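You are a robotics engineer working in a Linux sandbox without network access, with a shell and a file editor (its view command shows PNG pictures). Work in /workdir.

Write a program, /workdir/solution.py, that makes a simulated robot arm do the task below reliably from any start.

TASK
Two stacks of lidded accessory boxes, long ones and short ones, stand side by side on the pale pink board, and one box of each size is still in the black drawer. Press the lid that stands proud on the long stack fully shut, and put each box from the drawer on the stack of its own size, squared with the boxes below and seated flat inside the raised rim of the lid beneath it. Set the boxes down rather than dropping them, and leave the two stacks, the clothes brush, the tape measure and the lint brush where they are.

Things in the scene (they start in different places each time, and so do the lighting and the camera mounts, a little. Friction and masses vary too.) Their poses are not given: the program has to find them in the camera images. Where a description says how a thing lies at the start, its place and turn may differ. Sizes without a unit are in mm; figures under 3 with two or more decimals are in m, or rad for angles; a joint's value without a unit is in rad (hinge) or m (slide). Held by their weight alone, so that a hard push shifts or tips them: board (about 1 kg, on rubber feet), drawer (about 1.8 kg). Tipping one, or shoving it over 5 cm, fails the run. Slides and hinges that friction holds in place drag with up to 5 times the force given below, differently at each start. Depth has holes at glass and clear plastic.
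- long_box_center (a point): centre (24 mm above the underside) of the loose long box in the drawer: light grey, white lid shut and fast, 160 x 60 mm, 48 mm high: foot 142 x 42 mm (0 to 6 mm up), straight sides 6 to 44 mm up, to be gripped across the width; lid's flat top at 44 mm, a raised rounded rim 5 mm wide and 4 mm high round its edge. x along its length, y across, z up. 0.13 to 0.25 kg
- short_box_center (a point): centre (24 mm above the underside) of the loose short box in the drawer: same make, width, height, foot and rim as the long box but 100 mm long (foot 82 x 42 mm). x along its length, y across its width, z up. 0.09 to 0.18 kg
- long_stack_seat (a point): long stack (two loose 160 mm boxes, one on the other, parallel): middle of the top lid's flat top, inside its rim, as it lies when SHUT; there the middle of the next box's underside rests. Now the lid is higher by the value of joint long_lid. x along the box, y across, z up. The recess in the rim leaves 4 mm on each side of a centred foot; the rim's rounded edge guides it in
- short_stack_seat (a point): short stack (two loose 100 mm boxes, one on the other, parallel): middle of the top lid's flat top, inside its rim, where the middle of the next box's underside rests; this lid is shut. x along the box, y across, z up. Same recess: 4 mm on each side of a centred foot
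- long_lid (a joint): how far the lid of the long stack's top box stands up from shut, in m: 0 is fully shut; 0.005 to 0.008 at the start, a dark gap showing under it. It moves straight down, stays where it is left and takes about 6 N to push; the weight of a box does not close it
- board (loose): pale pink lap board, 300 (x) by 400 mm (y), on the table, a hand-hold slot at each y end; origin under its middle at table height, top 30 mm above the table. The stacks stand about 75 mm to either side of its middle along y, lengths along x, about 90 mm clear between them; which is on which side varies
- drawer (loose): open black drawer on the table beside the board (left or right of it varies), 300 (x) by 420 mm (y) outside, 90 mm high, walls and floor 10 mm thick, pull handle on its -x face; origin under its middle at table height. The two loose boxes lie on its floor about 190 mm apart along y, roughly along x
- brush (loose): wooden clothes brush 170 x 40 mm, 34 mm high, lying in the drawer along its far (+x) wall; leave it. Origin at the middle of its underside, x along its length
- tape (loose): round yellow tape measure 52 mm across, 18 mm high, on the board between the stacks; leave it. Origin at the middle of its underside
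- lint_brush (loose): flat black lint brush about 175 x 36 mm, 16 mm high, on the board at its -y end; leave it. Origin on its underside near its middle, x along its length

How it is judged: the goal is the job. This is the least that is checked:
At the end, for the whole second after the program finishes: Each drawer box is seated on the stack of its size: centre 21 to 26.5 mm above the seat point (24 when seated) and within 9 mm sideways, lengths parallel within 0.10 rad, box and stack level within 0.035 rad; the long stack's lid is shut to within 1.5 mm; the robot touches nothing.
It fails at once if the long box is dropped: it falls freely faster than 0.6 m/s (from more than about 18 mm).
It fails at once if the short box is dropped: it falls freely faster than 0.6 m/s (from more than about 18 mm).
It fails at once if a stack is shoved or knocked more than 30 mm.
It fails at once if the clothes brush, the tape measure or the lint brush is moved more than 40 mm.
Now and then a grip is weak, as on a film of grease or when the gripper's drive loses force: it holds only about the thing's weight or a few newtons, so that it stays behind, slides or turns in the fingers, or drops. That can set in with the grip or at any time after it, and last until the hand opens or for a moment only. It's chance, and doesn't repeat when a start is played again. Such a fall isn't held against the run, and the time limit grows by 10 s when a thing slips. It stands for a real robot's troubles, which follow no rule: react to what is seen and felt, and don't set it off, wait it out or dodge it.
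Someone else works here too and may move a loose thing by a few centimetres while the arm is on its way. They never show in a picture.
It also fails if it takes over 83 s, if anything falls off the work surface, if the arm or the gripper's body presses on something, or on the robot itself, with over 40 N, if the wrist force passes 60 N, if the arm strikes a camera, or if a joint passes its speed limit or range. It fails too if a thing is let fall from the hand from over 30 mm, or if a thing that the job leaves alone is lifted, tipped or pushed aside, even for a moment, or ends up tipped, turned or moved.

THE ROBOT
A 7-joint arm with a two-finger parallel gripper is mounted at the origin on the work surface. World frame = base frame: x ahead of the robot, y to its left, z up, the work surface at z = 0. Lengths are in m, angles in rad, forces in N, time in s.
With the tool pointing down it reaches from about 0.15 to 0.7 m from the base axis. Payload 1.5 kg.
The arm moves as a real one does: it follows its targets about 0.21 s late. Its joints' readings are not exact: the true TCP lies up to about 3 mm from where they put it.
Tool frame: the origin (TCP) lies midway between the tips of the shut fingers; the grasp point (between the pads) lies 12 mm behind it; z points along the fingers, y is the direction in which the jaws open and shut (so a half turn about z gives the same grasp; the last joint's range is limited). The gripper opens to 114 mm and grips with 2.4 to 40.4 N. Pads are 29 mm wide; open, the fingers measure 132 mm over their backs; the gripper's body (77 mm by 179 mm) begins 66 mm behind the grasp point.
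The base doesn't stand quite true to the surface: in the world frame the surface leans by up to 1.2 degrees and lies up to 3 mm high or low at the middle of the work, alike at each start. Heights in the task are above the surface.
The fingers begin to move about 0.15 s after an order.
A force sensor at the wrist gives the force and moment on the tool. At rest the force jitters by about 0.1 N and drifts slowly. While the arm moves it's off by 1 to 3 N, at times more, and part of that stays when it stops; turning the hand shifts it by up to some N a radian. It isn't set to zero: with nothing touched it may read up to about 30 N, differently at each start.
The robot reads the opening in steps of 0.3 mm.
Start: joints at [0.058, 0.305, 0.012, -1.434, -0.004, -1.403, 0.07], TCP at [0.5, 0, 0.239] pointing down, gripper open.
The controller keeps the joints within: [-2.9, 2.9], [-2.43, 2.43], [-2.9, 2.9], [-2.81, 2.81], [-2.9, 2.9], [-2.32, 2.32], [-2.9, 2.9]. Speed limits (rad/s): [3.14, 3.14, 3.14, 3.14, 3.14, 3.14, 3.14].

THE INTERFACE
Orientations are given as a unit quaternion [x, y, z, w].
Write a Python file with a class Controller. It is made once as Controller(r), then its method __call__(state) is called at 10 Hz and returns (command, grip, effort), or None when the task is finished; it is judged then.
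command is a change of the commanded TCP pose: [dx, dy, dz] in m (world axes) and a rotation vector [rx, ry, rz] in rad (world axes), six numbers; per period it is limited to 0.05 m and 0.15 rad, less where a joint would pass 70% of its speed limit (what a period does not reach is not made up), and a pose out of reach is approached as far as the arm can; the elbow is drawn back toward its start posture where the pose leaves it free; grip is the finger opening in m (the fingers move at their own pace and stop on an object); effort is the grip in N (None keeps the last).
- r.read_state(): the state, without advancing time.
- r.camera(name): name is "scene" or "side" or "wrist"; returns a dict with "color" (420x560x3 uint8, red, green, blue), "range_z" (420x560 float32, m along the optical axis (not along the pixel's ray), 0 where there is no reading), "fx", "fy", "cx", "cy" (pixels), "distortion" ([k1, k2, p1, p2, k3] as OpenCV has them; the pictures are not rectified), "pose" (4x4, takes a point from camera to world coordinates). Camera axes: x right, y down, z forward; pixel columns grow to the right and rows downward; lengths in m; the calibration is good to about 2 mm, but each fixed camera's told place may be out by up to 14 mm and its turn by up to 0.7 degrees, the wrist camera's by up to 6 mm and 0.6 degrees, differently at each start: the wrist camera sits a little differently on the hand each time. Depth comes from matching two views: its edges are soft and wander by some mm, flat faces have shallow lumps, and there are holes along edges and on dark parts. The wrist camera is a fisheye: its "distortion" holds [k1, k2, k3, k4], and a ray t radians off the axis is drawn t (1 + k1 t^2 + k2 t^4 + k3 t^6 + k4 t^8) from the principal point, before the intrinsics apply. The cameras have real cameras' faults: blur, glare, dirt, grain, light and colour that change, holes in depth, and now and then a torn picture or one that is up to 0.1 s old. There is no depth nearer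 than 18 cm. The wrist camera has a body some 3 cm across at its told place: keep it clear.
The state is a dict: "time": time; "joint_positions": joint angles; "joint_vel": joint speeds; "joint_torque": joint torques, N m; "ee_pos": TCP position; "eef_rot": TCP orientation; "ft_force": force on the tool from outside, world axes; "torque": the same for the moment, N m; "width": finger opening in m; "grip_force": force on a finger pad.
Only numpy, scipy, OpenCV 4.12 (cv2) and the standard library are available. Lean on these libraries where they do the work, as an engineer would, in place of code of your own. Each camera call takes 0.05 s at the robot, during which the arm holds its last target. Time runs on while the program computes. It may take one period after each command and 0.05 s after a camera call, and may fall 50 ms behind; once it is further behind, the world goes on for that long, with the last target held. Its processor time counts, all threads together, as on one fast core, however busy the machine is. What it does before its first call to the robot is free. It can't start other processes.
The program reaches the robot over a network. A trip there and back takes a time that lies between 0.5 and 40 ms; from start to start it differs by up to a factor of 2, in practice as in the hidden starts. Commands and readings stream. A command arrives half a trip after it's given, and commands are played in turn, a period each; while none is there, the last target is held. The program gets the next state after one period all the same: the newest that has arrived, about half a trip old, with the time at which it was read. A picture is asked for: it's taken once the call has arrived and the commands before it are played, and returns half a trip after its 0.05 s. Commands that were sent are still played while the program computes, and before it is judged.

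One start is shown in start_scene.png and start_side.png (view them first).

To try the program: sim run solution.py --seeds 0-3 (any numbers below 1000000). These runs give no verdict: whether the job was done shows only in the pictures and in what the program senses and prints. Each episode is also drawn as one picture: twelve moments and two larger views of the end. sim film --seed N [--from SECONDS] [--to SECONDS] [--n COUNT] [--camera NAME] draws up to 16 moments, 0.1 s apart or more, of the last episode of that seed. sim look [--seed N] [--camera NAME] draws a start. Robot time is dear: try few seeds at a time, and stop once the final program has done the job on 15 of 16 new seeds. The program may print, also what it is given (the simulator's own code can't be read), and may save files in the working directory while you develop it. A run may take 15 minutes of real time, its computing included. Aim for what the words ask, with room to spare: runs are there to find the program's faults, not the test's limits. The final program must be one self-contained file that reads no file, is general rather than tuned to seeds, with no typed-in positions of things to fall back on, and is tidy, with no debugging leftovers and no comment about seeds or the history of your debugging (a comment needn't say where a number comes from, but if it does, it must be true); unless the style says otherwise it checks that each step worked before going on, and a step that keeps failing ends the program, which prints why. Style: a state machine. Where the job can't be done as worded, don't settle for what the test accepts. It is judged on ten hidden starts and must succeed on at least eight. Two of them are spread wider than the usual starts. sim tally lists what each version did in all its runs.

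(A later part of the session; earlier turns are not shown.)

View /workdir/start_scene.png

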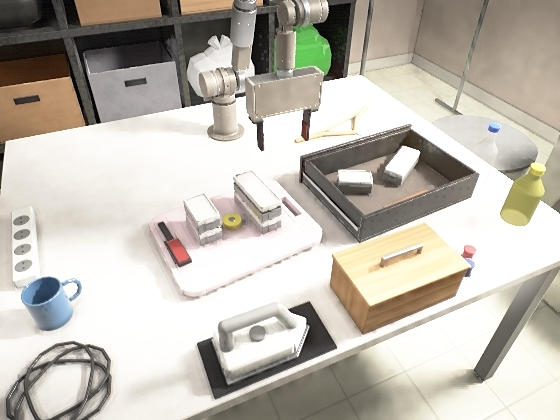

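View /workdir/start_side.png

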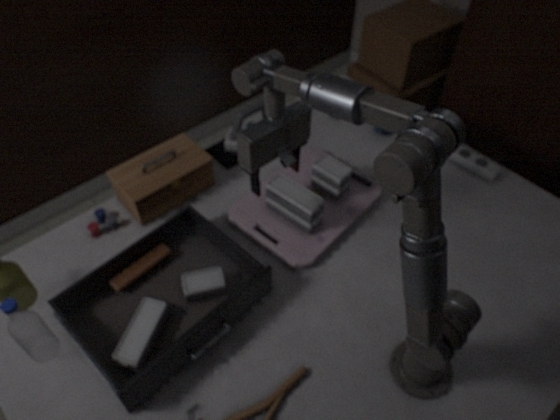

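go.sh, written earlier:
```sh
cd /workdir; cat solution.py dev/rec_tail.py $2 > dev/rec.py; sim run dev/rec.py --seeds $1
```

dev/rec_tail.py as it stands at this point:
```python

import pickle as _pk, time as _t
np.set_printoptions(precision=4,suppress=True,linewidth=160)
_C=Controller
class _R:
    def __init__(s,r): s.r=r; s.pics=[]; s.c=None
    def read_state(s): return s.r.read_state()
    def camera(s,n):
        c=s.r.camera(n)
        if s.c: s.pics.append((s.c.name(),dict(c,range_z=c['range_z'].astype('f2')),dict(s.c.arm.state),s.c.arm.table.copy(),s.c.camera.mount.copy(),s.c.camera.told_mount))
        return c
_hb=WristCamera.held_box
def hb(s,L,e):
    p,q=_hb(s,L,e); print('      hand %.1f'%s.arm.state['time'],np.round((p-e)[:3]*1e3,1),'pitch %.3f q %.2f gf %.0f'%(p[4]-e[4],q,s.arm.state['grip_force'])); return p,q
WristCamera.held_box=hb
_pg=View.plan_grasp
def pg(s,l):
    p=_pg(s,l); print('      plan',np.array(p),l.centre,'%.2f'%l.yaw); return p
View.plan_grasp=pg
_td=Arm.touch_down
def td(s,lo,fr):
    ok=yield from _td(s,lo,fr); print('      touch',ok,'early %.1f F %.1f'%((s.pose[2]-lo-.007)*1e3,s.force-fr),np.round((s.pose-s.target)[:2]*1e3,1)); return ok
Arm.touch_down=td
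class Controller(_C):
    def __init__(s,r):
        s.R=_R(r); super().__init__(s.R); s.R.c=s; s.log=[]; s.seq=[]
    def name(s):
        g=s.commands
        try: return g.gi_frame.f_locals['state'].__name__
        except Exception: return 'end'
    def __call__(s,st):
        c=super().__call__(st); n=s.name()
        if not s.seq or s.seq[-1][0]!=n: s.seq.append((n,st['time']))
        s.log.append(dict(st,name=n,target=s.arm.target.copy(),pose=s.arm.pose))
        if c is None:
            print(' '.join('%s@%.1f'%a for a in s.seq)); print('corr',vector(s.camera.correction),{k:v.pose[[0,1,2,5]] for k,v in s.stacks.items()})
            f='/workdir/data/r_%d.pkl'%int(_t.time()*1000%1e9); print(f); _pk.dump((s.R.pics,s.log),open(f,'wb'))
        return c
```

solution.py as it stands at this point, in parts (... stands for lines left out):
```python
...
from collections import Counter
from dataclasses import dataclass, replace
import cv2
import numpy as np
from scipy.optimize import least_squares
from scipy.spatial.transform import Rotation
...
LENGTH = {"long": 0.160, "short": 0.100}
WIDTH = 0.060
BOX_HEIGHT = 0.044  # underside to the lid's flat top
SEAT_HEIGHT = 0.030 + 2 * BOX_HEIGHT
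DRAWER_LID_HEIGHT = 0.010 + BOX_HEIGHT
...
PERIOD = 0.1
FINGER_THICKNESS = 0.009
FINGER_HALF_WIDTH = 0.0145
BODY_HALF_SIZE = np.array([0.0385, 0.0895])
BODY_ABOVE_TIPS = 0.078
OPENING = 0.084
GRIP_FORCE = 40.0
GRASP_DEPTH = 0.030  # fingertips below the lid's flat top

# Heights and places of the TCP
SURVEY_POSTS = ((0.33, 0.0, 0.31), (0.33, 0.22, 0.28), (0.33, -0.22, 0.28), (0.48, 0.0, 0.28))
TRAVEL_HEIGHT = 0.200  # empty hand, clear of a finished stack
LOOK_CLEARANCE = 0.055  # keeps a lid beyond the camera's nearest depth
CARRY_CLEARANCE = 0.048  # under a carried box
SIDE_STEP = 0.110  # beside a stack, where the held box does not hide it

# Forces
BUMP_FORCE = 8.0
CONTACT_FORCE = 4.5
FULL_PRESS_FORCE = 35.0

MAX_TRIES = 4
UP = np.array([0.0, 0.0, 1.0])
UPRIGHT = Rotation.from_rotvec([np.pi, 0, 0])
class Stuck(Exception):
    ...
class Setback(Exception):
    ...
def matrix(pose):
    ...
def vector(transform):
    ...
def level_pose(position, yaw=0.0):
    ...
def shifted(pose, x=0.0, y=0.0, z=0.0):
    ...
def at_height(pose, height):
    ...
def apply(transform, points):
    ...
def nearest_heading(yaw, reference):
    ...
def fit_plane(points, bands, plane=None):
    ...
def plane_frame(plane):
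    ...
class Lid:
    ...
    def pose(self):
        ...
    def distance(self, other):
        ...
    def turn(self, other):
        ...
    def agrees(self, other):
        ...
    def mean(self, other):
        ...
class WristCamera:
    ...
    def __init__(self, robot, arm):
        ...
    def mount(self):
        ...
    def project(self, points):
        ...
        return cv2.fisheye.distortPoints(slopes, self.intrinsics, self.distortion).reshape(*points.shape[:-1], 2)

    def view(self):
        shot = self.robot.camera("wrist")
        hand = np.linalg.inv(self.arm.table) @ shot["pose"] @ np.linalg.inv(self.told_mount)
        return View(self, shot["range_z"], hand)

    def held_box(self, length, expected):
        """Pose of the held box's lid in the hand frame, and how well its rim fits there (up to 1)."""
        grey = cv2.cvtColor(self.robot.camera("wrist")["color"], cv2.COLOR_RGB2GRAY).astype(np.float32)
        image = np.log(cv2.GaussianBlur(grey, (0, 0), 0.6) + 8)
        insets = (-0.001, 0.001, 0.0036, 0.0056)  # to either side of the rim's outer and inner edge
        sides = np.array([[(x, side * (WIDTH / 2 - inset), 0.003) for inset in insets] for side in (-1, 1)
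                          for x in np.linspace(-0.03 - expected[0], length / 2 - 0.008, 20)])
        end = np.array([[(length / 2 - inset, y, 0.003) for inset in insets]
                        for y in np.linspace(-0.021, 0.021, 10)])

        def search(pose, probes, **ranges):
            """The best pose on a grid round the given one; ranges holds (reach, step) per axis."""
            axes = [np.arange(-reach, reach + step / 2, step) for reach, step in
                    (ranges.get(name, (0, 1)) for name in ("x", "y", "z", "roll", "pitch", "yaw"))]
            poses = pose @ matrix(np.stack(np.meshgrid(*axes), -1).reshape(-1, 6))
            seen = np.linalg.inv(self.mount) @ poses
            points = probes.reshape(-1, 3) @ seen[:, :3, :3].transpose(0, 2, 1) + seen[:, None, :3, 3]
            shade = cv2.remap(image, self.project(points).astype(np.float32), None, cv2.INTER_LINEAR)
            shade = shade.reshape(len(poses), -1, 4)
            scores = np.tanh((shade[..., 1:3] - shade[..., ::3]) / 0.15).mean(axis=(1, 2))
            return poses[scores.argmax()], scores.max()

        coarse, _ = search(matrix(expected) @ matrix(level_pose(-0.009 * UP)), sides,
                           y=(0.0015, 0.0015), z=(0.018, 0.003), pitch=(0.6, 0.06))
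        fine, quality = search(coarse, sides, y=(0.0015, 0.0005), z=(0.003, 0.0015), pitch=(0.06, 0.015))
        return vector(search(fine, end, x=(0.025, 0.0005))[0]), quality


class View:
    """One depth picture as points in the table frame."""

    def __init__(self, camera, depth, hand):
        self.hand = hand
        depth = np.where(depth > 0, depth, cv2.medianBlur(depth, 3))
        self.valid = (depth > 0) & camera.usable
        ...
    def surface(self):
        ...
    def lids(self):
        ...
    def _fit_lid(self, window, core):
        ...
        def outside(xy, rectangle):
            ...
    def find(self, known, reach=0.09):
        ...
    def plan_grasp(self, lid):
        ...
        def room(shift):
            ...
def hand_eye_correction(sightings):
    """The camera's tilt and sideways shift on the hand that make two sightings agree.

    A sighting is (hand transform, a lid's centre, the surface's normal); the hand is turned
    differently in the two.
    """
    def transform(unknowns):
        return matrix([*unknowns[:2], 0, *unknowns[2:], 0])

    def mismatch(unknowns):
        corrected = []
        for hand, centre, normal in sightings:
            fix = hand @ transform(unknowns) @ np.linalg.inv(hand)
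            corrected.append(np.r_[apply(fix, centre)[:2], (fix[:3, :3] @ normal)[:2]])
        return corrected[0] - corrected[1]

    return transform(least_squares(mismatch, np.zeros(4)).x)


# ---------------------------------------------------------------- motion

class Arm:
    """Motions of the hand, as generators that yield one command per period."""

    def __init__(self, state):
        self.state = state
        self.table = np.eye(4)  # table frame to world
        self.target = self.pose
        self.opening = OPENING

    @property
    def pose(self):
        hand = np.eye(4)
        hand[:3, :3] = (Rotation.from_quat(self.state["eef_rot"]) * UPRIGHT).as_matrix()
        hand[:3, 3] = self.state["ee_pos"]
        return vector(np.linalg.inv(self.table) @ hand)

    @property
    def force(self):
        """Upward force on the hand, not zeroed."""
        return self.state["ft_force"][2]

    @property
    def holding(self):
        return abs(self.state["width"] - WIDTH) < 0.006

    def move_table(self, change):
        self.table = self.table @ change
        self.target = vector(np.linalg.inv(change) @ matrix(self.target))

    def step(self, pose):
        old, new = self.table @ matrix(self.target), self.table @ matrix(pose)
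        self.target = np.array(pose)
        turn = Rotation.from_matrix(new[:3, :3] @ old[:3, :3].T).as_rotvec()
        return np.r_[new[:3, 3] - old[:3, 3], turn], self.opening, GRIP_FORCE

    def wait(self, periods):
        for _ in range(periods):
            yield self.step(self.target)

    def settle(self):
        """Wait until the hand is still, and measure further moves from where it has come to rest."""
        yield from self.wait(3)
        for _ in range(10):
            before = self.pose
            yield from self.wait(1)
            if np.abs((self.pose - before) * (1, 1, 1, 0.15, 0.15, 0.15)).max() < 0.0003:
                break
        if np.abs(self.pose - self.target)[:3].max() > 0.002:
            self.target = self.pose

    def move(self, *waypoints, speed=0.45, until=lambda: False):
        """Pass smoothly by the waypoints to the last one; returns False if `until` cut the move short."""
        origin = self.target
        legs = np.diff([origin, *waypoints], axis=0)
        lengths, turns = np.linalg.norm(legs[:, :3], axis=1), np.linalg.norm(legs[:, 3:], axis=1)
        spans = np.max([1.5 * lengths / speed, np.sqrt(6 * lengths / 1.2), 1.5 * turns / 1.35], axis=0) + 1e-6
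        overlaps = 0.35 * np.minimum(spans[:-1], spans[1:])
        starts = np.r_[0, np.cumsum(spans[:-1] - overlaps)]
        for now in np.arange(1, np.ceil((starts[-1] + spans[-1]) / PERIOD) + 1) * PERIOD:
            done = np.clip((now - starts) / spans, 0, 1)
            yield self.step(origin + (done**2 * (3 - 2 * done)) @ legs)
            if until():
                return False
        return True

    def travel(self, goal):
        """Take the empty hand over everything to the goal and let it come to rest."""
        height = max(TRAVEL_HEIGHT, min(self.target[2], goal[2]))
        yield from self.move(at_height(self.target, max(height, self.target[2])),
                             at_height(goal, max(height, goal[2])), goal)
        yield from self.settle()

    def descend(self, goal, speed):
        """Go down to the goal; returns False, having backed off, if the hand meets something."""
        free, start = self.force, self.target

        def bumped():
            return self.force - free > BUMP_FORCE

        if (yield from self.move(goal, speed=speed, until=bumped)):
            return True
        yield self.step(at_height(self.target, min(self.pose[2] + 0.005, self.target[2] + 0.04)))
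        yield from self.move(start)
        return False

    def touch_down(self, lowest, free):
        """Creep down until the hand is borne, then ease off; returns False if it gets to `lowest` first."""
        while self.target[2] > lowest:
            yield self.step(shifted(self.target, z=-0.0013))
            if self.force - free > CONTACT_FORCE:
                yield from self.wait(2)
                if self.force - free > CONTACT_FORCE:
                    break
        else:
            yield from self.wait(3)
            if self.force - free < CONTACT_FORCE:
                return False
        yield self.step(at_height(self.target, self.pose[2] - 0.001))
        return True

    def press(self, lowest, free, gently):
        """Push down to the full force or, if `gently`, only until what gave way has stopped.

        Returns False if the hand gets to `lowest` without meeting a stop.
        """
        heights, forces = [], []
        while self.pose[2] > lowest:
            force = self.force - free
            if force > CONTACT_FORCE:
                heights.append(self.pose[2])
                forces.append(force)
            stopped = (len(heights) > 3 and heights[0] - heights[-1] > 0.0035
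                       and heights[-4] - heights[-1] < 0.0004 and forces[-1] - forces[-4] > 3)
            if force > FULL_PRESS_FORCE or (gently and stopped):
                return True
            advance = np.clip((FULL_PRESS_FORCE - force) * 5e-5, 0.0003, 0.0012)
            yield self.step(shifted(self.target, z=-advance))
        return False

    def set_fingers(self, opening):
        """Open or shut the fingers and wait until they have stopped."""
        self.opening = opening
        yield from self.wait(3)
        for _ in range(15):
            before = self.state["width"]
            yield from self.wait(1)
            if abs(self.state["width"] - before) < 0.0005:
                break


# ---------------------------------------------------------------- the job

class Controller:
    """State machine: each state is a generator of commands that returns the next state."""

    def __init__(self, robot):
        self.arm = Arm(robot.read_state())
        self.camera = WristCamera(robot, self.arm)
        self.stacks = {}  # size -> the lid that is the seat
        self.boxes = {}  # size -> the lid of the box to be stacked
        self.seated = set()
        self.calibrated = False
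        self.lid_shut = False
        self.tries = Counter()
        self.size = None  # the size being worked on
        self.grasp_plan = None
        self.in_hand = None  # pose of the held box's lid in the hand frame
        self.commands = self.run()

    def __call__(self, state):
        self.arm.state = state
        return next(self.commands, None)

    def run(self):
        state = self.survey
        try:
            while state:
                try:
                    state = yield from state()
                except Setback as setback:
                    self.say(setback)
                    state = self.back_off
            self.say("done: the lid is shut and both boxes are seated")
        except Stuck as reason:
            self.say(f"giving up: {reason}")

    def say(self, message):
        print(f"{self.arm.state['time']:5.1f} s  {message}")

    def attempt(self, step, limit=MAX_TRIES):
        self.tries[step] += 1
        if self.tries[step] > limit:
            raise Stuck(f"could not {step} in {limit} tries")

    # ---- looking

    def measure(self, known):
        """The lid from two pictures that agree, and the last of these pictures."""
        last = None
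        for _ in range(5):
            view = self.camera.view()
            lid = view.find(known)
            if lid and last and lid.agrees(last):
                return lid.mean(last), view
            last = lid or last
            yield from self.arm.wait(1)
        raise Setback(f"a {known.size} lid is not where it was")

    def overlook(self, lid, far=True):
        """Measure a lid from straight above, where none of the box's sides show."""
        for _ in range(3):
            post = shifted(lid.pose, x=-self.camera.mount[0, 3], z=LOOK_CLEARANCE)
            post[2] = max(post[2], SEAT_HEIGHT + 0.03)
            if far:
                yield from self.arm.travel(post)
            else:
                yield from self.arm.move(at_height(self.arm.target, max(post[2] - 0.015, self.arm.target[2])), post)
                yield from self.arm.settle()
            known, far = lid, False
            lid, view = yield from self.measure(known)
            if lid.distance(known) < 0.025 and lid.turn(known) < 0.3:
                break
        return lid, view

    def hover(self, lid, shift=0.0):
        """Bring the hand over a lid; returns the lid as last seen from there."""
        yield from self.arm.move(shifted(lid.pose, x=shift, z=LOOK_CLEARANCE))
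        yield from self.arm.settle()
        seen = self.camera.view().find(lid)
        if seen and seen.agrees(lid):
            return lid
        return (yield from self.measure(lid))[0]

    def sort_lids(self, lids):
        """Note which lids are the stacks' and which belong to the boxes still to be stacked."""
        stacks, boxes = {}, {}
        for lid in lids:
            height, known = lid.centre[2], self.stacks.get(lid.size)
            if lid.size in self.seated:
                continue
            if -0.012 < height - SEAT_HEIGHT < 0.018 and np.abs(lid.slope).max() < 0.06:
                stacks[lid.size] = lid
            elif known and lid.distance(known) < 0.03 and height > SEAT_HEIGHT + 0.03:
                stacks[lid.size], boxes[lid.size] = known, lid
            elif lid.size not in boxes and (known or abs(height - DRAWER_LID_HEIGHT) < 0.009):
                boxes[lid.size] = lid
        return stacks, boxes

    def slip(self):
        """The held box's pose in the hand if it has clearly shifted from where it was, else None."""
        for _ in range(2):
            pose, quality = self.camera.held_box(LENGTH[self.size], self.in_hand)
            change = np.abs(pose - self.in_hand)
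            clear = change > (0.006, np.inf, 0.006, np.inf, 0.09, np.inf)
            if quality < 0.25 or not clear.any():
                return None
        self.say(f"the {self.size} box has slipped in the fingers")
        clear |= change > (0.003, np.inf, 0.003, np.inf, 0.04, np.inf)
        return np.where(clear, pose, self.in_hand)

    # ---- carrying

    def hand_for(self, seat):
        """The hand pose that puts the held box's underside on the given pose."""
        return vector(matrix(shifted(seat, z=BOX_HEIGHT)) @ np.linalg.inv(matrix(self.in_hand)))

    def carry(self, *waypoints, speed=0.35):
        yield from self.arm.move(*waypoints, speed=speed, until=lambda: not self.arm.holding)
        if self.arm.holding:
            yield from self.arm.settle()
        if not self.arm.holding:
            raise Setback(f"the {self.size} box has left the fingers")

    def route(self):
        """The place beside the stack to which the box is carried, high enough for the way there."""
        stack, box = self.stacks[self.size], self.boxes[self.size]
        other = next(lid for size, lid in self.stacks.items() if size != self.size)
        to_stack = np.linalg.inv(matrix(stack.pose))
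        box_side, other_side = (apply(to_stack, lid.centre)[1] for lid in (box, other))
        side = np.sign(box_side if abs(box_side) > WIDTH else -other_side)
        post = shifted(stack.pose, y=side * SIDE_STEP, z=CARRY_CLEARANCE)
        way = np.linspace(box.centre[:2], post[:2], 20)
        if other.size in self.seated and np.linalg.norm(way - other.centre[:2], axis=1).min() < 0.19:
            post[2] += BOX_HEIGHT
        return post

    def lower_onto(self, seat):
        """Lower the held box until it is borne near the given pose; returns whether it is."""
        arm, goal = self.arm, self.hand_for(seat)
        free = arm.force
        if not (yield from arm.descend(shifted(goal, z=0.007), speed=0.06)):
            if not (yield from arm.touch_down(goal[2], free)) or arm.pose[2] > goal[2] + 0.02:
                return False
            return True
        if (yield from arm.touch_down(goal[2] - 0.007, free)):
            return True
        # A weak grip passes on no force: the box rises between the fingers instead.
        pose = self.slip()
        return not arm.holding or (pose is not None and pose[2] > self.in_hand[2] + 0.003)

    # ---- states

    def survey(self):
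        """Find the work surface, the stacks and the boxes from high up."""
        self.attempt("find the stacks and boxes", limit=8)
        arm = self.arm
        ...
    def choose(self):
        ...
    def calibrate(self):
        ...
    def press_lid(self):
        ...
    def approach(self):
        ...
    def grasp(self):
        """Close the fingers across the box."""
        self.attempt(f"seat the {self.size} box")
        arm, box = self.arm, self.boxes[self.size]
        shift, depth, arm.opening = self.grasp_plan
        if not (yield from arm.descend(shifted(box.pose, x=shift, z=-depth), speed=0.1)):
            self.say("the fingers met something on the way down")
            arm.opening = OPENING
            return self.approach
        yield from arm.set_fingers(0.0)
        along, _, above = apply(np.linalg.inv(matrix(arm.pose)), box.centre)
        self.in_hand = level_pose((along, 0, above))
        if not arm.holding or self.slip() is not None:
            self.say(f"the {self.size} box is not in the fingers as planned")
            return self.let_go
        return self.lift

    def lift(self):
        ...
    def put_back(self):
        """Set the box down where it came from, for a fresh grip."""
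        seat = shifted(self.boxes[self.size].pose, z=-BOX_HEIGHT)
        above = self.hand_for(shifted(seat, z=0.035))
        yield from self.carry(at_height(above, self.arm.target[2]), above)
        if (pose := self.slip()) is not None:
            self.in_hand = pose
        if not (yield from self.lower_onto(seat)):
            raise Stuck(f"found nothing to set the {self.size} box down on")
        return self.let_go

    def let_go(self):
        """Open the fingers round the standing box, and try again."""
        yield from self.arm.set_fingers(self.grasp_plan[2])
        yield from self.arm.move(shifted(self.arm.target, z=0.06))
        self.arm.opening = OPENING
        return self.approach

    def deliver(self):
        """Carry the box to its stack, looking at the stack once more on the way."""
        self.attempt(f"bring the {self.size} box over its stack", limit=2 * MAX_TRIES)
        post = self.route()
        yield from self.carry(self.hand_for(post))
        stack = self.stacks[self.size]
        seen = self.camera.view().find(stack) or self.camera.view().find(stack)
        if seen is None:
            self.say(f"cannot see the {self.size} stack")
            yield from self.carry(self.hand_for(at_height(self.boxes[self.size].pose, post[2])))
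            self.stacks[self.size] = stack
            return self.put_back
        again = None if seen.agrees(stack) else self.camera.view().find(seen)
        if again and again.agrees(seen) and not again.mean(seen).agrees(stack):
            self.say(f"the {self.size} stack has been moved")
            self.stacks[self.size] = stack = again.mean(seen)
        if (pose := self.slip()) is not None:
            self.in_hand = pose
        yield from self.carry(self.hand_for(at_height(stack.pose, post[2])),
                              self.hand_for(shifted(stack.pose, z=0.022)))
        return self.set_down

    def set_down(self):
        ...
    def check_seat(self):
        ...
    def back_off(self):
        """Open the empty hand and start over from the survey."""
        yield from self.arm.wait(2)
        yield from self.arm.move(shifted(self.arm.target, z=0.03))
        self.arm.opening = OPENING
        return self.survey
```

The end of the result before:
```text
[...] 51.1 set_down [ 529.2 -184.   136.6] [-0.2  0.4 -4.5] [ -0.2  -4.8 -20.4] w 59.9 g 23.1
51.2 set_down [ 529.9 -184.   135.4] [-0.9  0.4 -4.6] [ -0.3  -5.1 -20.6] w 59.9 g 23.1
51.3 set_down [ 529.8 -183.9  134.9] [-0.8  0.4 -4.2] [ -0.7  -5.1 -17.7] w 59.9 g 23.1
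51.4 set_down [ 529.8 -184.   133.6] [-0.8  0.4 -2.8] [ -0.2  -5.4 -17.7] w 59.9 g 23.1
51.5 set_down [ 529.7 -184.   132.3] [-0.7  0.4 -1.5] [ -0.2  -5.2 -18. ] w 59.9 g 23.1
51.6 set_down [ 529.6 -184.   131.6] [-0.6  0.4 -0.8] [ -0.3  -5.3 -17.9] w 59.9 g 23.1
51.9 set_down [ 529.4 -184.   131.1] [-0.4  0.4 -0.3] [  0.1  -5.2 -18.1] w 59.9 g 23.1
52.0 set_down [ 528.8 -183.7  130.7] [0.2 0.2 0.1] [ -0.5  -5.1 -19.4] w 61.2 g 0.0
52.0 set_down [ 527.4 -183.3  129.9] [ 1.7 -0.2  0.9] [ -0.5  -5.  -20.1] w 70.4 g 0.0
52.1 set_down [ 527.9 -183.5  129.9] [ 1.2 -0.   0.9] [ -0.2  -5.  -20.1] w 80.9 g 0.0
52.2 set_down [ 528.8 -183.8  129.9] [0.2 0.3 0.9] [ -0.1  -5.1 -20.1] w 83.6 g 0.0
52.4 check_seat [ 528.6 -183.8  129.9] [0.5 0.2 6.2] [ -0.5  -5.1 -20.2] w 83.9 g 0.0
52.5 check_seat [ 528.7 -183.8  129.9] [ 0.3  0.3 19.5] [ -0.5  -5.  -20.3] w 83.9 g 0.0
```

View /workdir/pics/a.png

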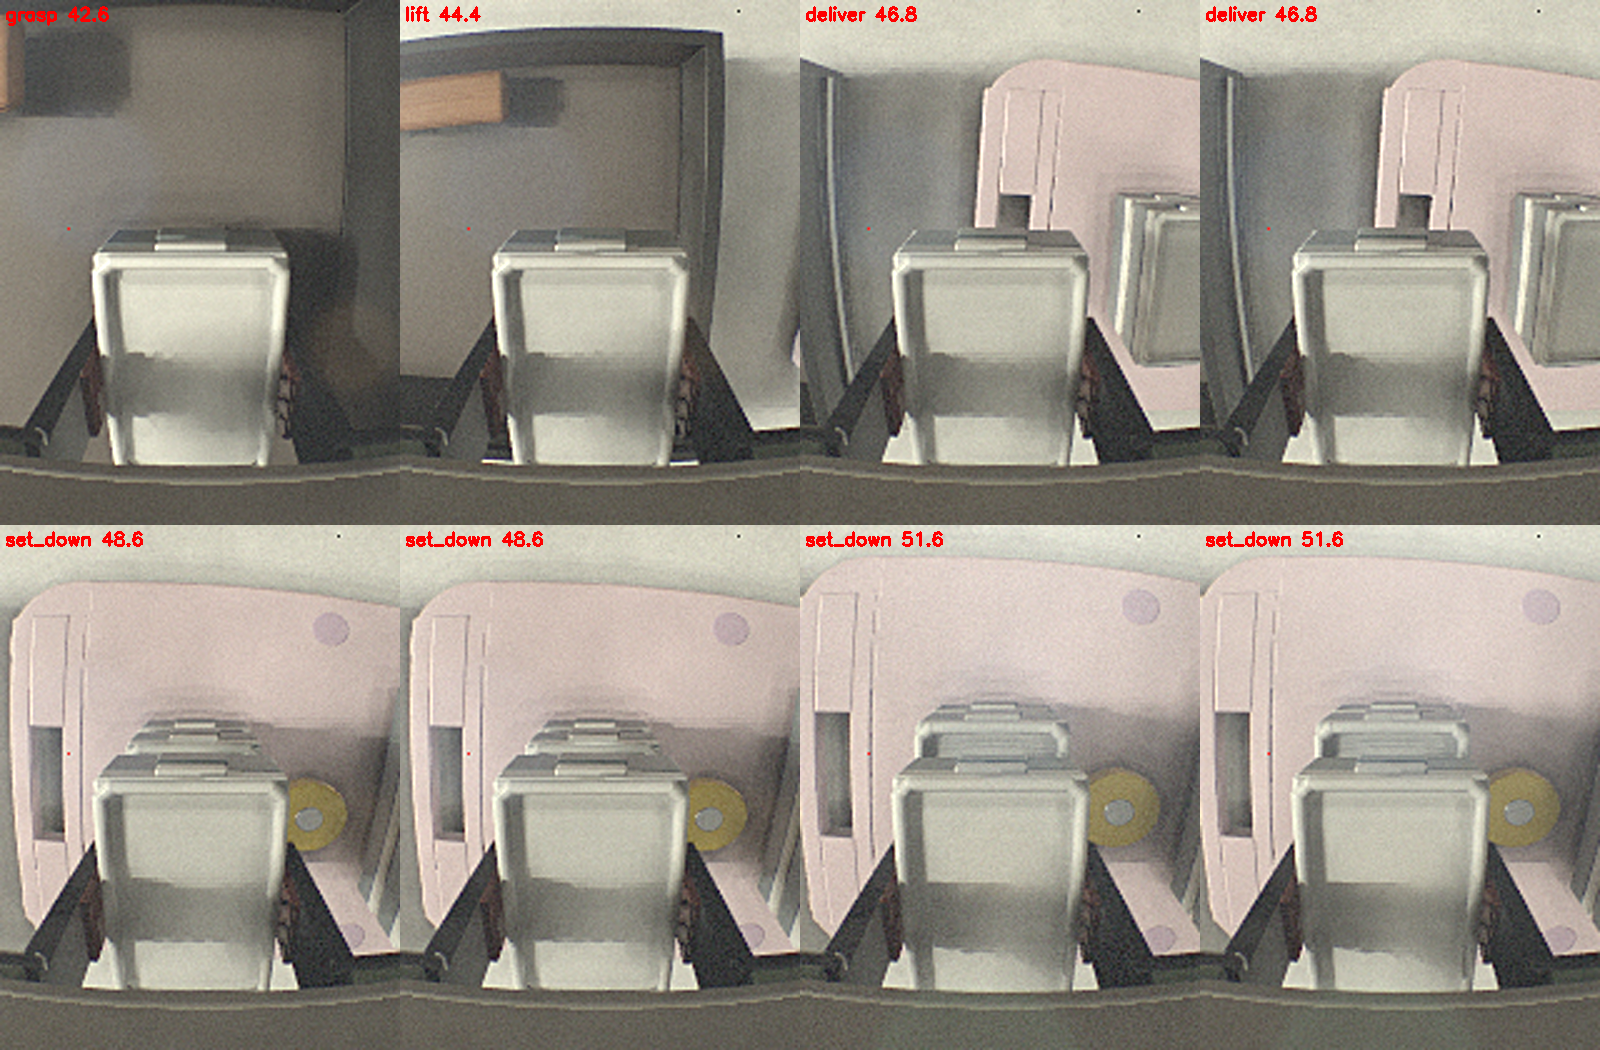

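```bash
cd /workdir; python3 - <<'E'
s=open('solution.py').read()
def rep(a,b):
    global s
    assert s.count(a)==1,a
    s=s.replace(a,b)
def between(a,b,new):
    global s
    i=s.index(a);j=s.index(b,i);s=s[:i]+new+s[j:]
between('    def held_box(','class View:','''    def slipped_pose(self, length, expected):
        """The held box's lid in the hand frame, if its rim fits clearly better away from the expected pose."""
        grey = np.mean([self.robot.camera("wrist")["color"].mean(axis=2) for _ in range(2)], axis=0)
        image = np.log(cv2.GaussianBlur(grey.astype(np.float32), (0, 0), 0.6) + 8)
        insets = (-0.001, 0.001, 0.0036, 0.0056)  # to either side of the rim's outer and inner edge

        def side_probes(xs):
            return [[(x, side * (WIDTH / 2 - inset), 0.003) for inset in insets] for side in (-1, 1) for x in xs]

        sides = np.array(side_probes(np.linspace(-0.03 - expected[0], length / 2 - 0.008, 20)))
        end = np.array(side_probes(length / 2 - np.linspace(0.006, 0.012, 4))
                       + [[(length / 2 - inset, y, 0.003) for inset in insets] for y in np.linspace(-0.021, 0.021, 10)])

        def search(pose, probes, **ranges):
            """The best pose, and its score of up to 1, on a grid given as (reach, step) per axis."""
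            axes = [np.arange(-reach, reach + step / 2, step) for reach, step in
                    (ranges.get(name, (0, 1)) for name in ("x", "y", "z", "roll", "pitch", "yaw"))]
            poses = pose @ matrix(np.stack(np.meshgrid(*axes), -1).reshape(-1, 6))
            seen = np.linalg.inv(self.mount) @ poses
            points = probes.reshape(-1, 3) @ seen[:, :3, :3].transpose(0, 2, 1) + seen[:, None, :3, 3]
            shade = cv2.remap(image, self.project(points).astype(np.float32), None, cv2.INTER_LINEAR)
            shade = shade.reshape(len(poses), -1, 4)
            scores = np.tanh((shade[..., 1:3] - shade[..., ::3]) / 0.15).mean(axis=(1, 2))
            return poses[scores.argmax()], scores.max()

        # The long sides tell height and pitch, the front end tells the place along the box.
        fine = dict(y=(0.002, 0.0005), z=(0.0045, 0.0015), pitch=(0.06, 0.015))
        near, near_score = search(matrix(expected), sides, **fine)
        far, _ = search(matrix(shifted(expected, z=-0.009)), sides,
                        y=(0.0015, 0.0015), z=(0.018, 0.003), pitch=(0.6, 0.06))
        far, far_score = search(far, sides, **fine)
        if far_score > max(near_score + 0.08, 0.3):
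            pose = vector(search(far, end, x=(0.02, 0.0005))[0])
            return pose * (1, 0, 1, 0, 1, 0)
        _, near_score = search(near, end, x=(0.004, 0.0005))
        far, far_score = search(near, end, x=(0.035, 0.0005))
        if far_score > max(near_score + 0.2, 0.3):
            return np.r_[far[0, 3], expected[1:]]
        return None


''')
between('    def slip(self):','    # ---- carrying','''    def slipped(self):
        """Look at the held box; if it has shifted in the fingers, note where it is now."""
        pose = self.camera.slipped_pose(LENGTH[self.size], self.in_hand)
        if pose is not None:
            self.say(f"the {self.size} box has shifted in the fingers")
            self.in_hand, self.creep_from = pose, 2 * CREEP_HEIGHT
        return pose is not None

''')
rep('''SIDE_STEP = 0.110  # beside a stack, where the held box does not hide it
''','''SIDE_STEP = 0.110  # beside a stack, where the held box does not hide it
CREEP_HEIGHT = 0.007  # a box is lowered by touch from this far above where it should land
''')
rep('''        self.in_hand = None  # pose of the held box's lid in the hand frame
''','''        self.in_hand = None  # pose of the held box's lid in the hand frame
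        self.creep_from = CREEP_HEIGHT
''')
rep('''    def move_table(''','''    @property
    def grip_is_weak(self):
        return self.state["grip_force"] < 0.7 * GRIP_FORCE

    def move_table(''')
between('    def touch_down(','    def press(','''    def touch_down(self, lowest, free):
        """Creep down until the hand is borne or gets to `lowest`, then ease off."""
        while self.target[2] > lowest:
            yield self.step(shifted(self.target, z=-0.0013))
            if self.force - free > CONTACT_FORCE:
                yield from self.wait(2)
                if self.force - free > CONTACT_FORCE:
                    break
        else:
            yield from self.wait(3)
        yield self.step(at_height(self.target, self.pose[2] - 0.001))

''')
between('    def carry(','    def route(','''    def check_held(self):
        if not self.arm.holding:
            raise Setback(f"the {self.size} box has left the fingers")

    def carry(self, *waypoints):
        if (yield from self.arm.move(*waypoints, speed=0.35, until=lambda: not self.arm.holding)):
            yield from self.arm.settle()
        self.check_held()

''')
between('    def lower_onto(','    # ---- states','''    def lower_onto(self, seat):
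        """Lower the held box onto the given pose; returns False if it is stopped well above it.

        A weak grip passes on little force, as the box rises between the fingers, so the box also
        counts as down once the hand has gone a little past where it should land.
        """
        arm, goal = self.arm, self.hand_for(seat)
        free = arm.force
        yield from arm.descend(shifted(goal, z=self.creep_from), speed=0.06)
        yield from arm.touch_down(goal[2] - CREEP_HEIGHT, free)
        return arm.pose[2] < goal[2] + 0.018

''')
between('        self.in_hand = level_pose((along','    def let_go(','''        self.in_hand, self.creep_from = level_pose((along, 0, above)), CREEP_HEIGHT
        if not arm.holding or self.slipped() or arm.grip_is_weak:
            self.say(f"no good grip on the {self.size} box")
            return self.let_go
        return self.lift

    def lift(self):
        """Raise the box to carrying height and see that the grip is sound."""
        arm = self.arm
        top = at_height(arm.target, self.hand_for(self.route())[2])
        yield from arm.move(shifted(arm.target, z=0.008), speed=0.025)
        yield from arm.move(top, speed=0.22, until=lambda: arm.grip_is_weak or not arm.holding)
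        yield from arm.wait(3)
        self.check_held()
        if self.slipped() or arm.grip_is_weak:
            self.say(f"the grip on the {self.size} box is weak")
            return self.put_back
        return self.deliver

    def put_back(self):
        """Set the box down where it came from, for a fresh grip."""
        seat = shifted(self.boxes[self.size].pose, z=-BOX_HEIGHT)
        above = self.hand_for(shifted(seat, z=0.025))
        yield from self.carry(at_height(above, max(above[2], self.arm.target[2])), above)
        if self.slipped():
            yield from self.carry(self.hand_for(shifted(seat, z=0.025)))
        yield from self.lower_onto(seat)
        return self.let_go

''')
rep('''        self.arm.opening = OPENING
        return self.approach

    def deliver''','''        self.arm.opening = OPENING
        return self.approach if self.size in self.stacks else self.survey

    def deliver''')
rep("            self.stacks[self.size] = stack\n            return self.put_back","            del self.stacks[self.size]\n            return self.put_back")
rep('''        if (pose := self.slip()) is not None:
            self.in_hand = pose
        yield from self.carry(self.hand_for(at_height(stack.pose, post[2])),''','''        self.slipped()
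        yield from self.carry(self.hand_for(at_height(stack.pose, post[2])),''')
rep('''        if (pose := self.slip()) is not None:
            self.in_hand = pose
            yield from self.carry(self.hand_for(shifted(stack''','''        if self.slipped():
            yield from self.carry(self.hand_for(shifted(stack''')
open('solution.py','w').write(s)

s=open('dev/rec_tail.py').read()
between('_hb=','_pg=','''_hb=WristCamera.slipped_pose
def hb(s,L,e):
    n=len(s.robot.pics);p=_hb(s,L,e);c=s.robot.c
    c.hands.append((n,L,e.copy(),getattr(c,'truth',e).copy()))
    if p is not None or hasattr(c,'truth'): print('      hand %.1f'%s.arm.state['time'],p,'truth',getattr(c,'truth',None))
    return p
WristCamera.slipped_pose=hb
''')
rep("s.seq=[]","s.seq=[]; s.hands=[]")
rep("(s.R.pics,s.log)","(s.R.pics,s.log,s.hands)")
rep("print('      plan',np.array(p),l.centre,'%.2f'%l.yaw); return p","(p[0]!=0 or p[1]<.0299 or p[2]<.0839) and print('      plan',np.array(p),l.centre,'%.2f'%l.yaw); return p")
rep("'touch',ok," if 0 else "print('      touch',ok,","print('      touch',")
open('dev/rec_tail.py','w').write(s)
E
sed -i 's/^pics,log=pickle.load(open(sys.argv\[1\],.rb.))/pics,log=pickle.load(open(sys.argv[1],"rb"))[:2]/' dev/t5.py
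cat > dev/inj_pose.py <<'E'

class Controller(Controller):
    """dev: first grasp of each box is made at a wrong pose that the controller is not told about"""
    def grasp(s):
        if not hasattr(s,'rng'): s.rng=np.random.default_rng(int(abs(s.arm.force)*1e4)); s.did=set()
        if hasattr(s,'truth'): del s.truth
        if s.size in s.did: return (yield from super().grasp())
        s.did.add(s.size); arm,box=s.arm,s.boxes[s.size]
        g=shifted(box.pose,x=s.rng.uniform(-.004,.004),z=-.03+s.rng.uniform(0.003,.018)); g[4]=s.rng.choice([-1,1])*s.rng.uniform(.05,.35)
        yield from arm.descend(g,speed=.1); yield from arm.wait(3); yield from arm.set_fingers(0.)
        s.truth=vector(np.linalg.inv(matrix(arm.pose))@matrix(box.pose)); s.in_hand=level_pose((0,0,.03)); s.creep_from=CREEP_HEIGHT
        yield from arm.move(shifted(arm.target,z=.008),speed=.025)
        up=shifted(arm.target,z=.06); top=at_height(arm.target,.18); top[4]=0
        yield from arm.move(up,top,speed=.22)
        return s.deliver
E
bash dev/go.sh 3-6 dev/inj_pose.py
```

```text
seed 3: ran (54.5 s)
  peaks (forces smoothed over 0.04 s; joint_speed as a share of its limit): {'wrist_N': 26.26, 'joint_speed': 0.49}
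  printed:
     16.5 s  the lid is shut
          hand 28.3 [-0.0008 -0.      0.0133  0.     -0.225   0.    ] truth [-0.001   0.0002  0.016   0.0001 -0.2278  0.001 ]
     28.3 s  the long box has shifted in the fingers
          hand 30.5 None truth [-0.001   0.0002  0.016   0.0001 -0.2278  0.001 ]
          touch early -2.6 F 12.2 [-0.  -0.4]
     35.2 s  long box: -0.3 mm along, -0.4 mm across, 0.0 mm up, turned 0.002, tilted 0.001
          plan [0.     0.0261 0.084 ] [ 0.4498 -0.1934  0.0543] -1.28
          hand 46.3 [-0.0015  0.      0.0177  0.     -0.21    0.    ] truth [-0.0041 -0.0001  0.0218  0.0012 -0.1427  0.0001]
     46.3 s  the short box has shifted in the fingers
          hand 48.4 None truth [-0.0041 -0.0001  0.0218  0.0012 -0.1427  0.0001]
          touch early -2.7 F 11.6 [-0.  -0.4]
     53.1 s  short box: -2.5 mm along, -0.5 mm across, -0.0 mm up, turned 0.013, tilted 0.001
     53.1 s  done: the lid is shut and both boxes are seated
    survey@0.1 calibrate@1.7 press_lid@7.7 approach@16.5 grasp@21.9 deliver@25.4 set_down@30.5 check_seat@33.4 approach@35.2 grasp@40.3 deliver@44.0 set_down@48.4 check_seat@51.4 end@53.1
    corr [-0.0002  0.0001 -0.0045 -0.0034 -0.0036  0.    ] {'short': array([0.419 , 0.1692, 0.1182, 0.2656]), 'long': array([0.3601, 0.3025, 0.1177, 0.2874])}
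    /workdir/data/r_216356570.pkl
seed 4: ran (53.39 s)
  peaks (forces smoothed over 0.04 s; joint_speed as a share of its limit): {'wrist_N': 23.96, 'joint_speed': 0.46}
  printed:
     16.3 s  the lid is shut
          hand 27.3 [0.0035 0.     0.0201 0.     0.24   0.    ] truth [0.006  0.0003 0.0252 0.0003 0.2445 0.0005]
     27.3 s  the long box has shifted in the fingers
          hand 29.6 None truth [0.006  0.0003 0.0252 0.0003 0.2445 0.0005]
          touch early -5.0 F 9.1 [ 1.  -0.5]
     34.5 s  long box: 2.2 mm along, 0.2 mm across, 0.0 mm up, turned 0.002, tilted 0.001
          hand 45.1 [0.0015 0.     0.0088 0.     0.105  0.    ] truth [0.0017 0.0002 0.0154 0.0003 0.1553 0.0003]
     45.1 s  the short box has shifted in the fingers
          hand 47.1 None truth [0.0017 0.0002 0.0154 0.0003 0.1553 0.0003]
          touch early -5.0 F 8.1 [2.2 0.1]
     52.0 s  short box: 0.1 mm along, 0.2 mm across, 0.0 mm up, turned 0.007, tilted 0.001
     52.0 s  done: the lid is shut and both boxes are seated
    survey@0.1 calibrate@1.7 press_lid@8.0 approach@16.3 grasp@21.2 deliver@25.1 set_down@29.6 check_seat@32.7 approach@34.5 grasp@39.6 deliver@43.1 set_down@47.1 check_seat@50.3 end@52.0
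    corr [-0.0008  0.0006  0.0018 -0.0013 -0.0036  0.    ] {'long': array([ 0.5952, -0.2799,  0.1175,  0.0147]), 'short': array([ 0.5772, -0.1324,  0.1177,  0.0872])}
    /workdir/data/r_216354366.pkl
seed 5: ran (62.93 s)
  peaks (forces smoothed over 0.04 s; joint_speed as a share of its limit): {'wrist_N': 24.25, 'joint_speed': 0.49}
  printed:
     16.8 s  the lid is shut
          hand 29.1 [-0.0028  0.      0.0128  0.     -0.27    0.    ] truth [-0.006  -0.0005  0.0147  0.0012 -0.2567 -0.0002]
     29.1 s  the long box has shifted in the fingers
          hand 31.2 None truth [-0.006  -0.0005  0.0147  0.0012 -0.2567 -0.0002]
          touch early -2.5 F 10.7 [-0.1 -0.2]
     36.0 s  long box: -2.3 mm along, 0.6 mm across, 0.0 mm up, turned 0.008, tilted 0.002
     44.2 s  the short box has left the fingers
          touch early 0.3 F 13.9 [ 0.1 -0.3]
     61.6 s  short box: 0.0 mm along, 0.2 mm across, -0.0 mm up, turned 0.003, tilted 0.002
     61.6 s  done: the lid is shut and both boxes are seated
    survey@0.1 calibrate@1.7 press_lid@8.0 approach@16.8 grasp@22.1 deliver@25.6 set_down@31.2 check_seat@34.2 approach@36.0 grasp@40.4 deliver@44.1 back_off@44.2 survey@44.8 approach@46.6 grasp@50.0 lift@51.9 deliver@54.0 set_down@57.6 check_seat@59.9 end@61.6
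    corr [-0.0037  0.0027  0.0015  0.0023 -0.0002  0.    ] {'long': array([ 0.485 ,  0.3982,  0.1176, -0.1719]), 'short': array([ 0.4767,  0.2525,  0.1184, -0.1787])}
    /workdir/data/r_216387587.pkl
seed 6: ran (54.48 s)
  peaks (forces smoothed over 0.04 s; joint_speed as a share of its limit): {'wrist_N': 23.63, 'joint_speed': 0.48}
  printed:
     17.3 s  the lid is shut
          hand 27.5 [0.005  0.     0.0144 0.     0.375  0.    ] truth [0.0056 0.0006 0.0171 0.0004 0.3353 0.0012]
     27.5 s  the long box has shifted in the fingers
          hand 29.7 None truth [0.0056 0.0006 0.0171 0.0004 0.3353 0.0012]
          touch early -0.7 F 8.4 [ 0.8 -1.1]
     34.3 s  long box: 1.3 mm along, -0.4 mm across, -0.0 mm up, turned 0.001, tilted 0.001
          hand 45.9 [0.0027 0.     0.0132 0.     0.135  0.    ] truth [ 0.0059 -0.0003  0.0193 -0.0001  0.1317  0.0013]
     45.9 s  the short box has shifted in the fingers
          hand 48.1 None truth [ 0.0059 -0.0003  0.0193 -0.0001  0.1317  0.0013]
          touch early -6.0 F 9.5 [ 0.3 -0.8]
     53.1 s  short box: 2.9 mm along, -0.4 mm across, 0.2 mm up, turned 0.001, tilted 0.000
     53.1 s  done: the lid is shut and both boxes are seated
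    survey@0.1 calibrate@1.7 press_lid@8.2 approach@17.3 grasp@21.9 deliver@25.5 set_down@29.7 check_seat@32.4 approach@34.3 grasp@39.4 deliver@43.0 set_down@48.1 check_seat@51.2 end@53.1
    corr [ 0.0003  0.0024 -0.0067 -0.0021 -0.0037  0.    ] {'long': array([ 0.5161, -0.4001,  0.1174, -0.0595]), 'short': array([ 0.4764, -0.2612,  0.1177, -0.0437])}
    /workdir/data/r_216357451.pkl
seed 3 drawn, picture: /workdir/pics/film_12_3.png
seed 4 drawn, picture: /workdir/pics/film_12_4.png
seed 5 drawn, picture: /workdir/pics/film_12_5.png
seed 6 drawn, picture: /workdir/pics/film_12_6.png
4 run
```

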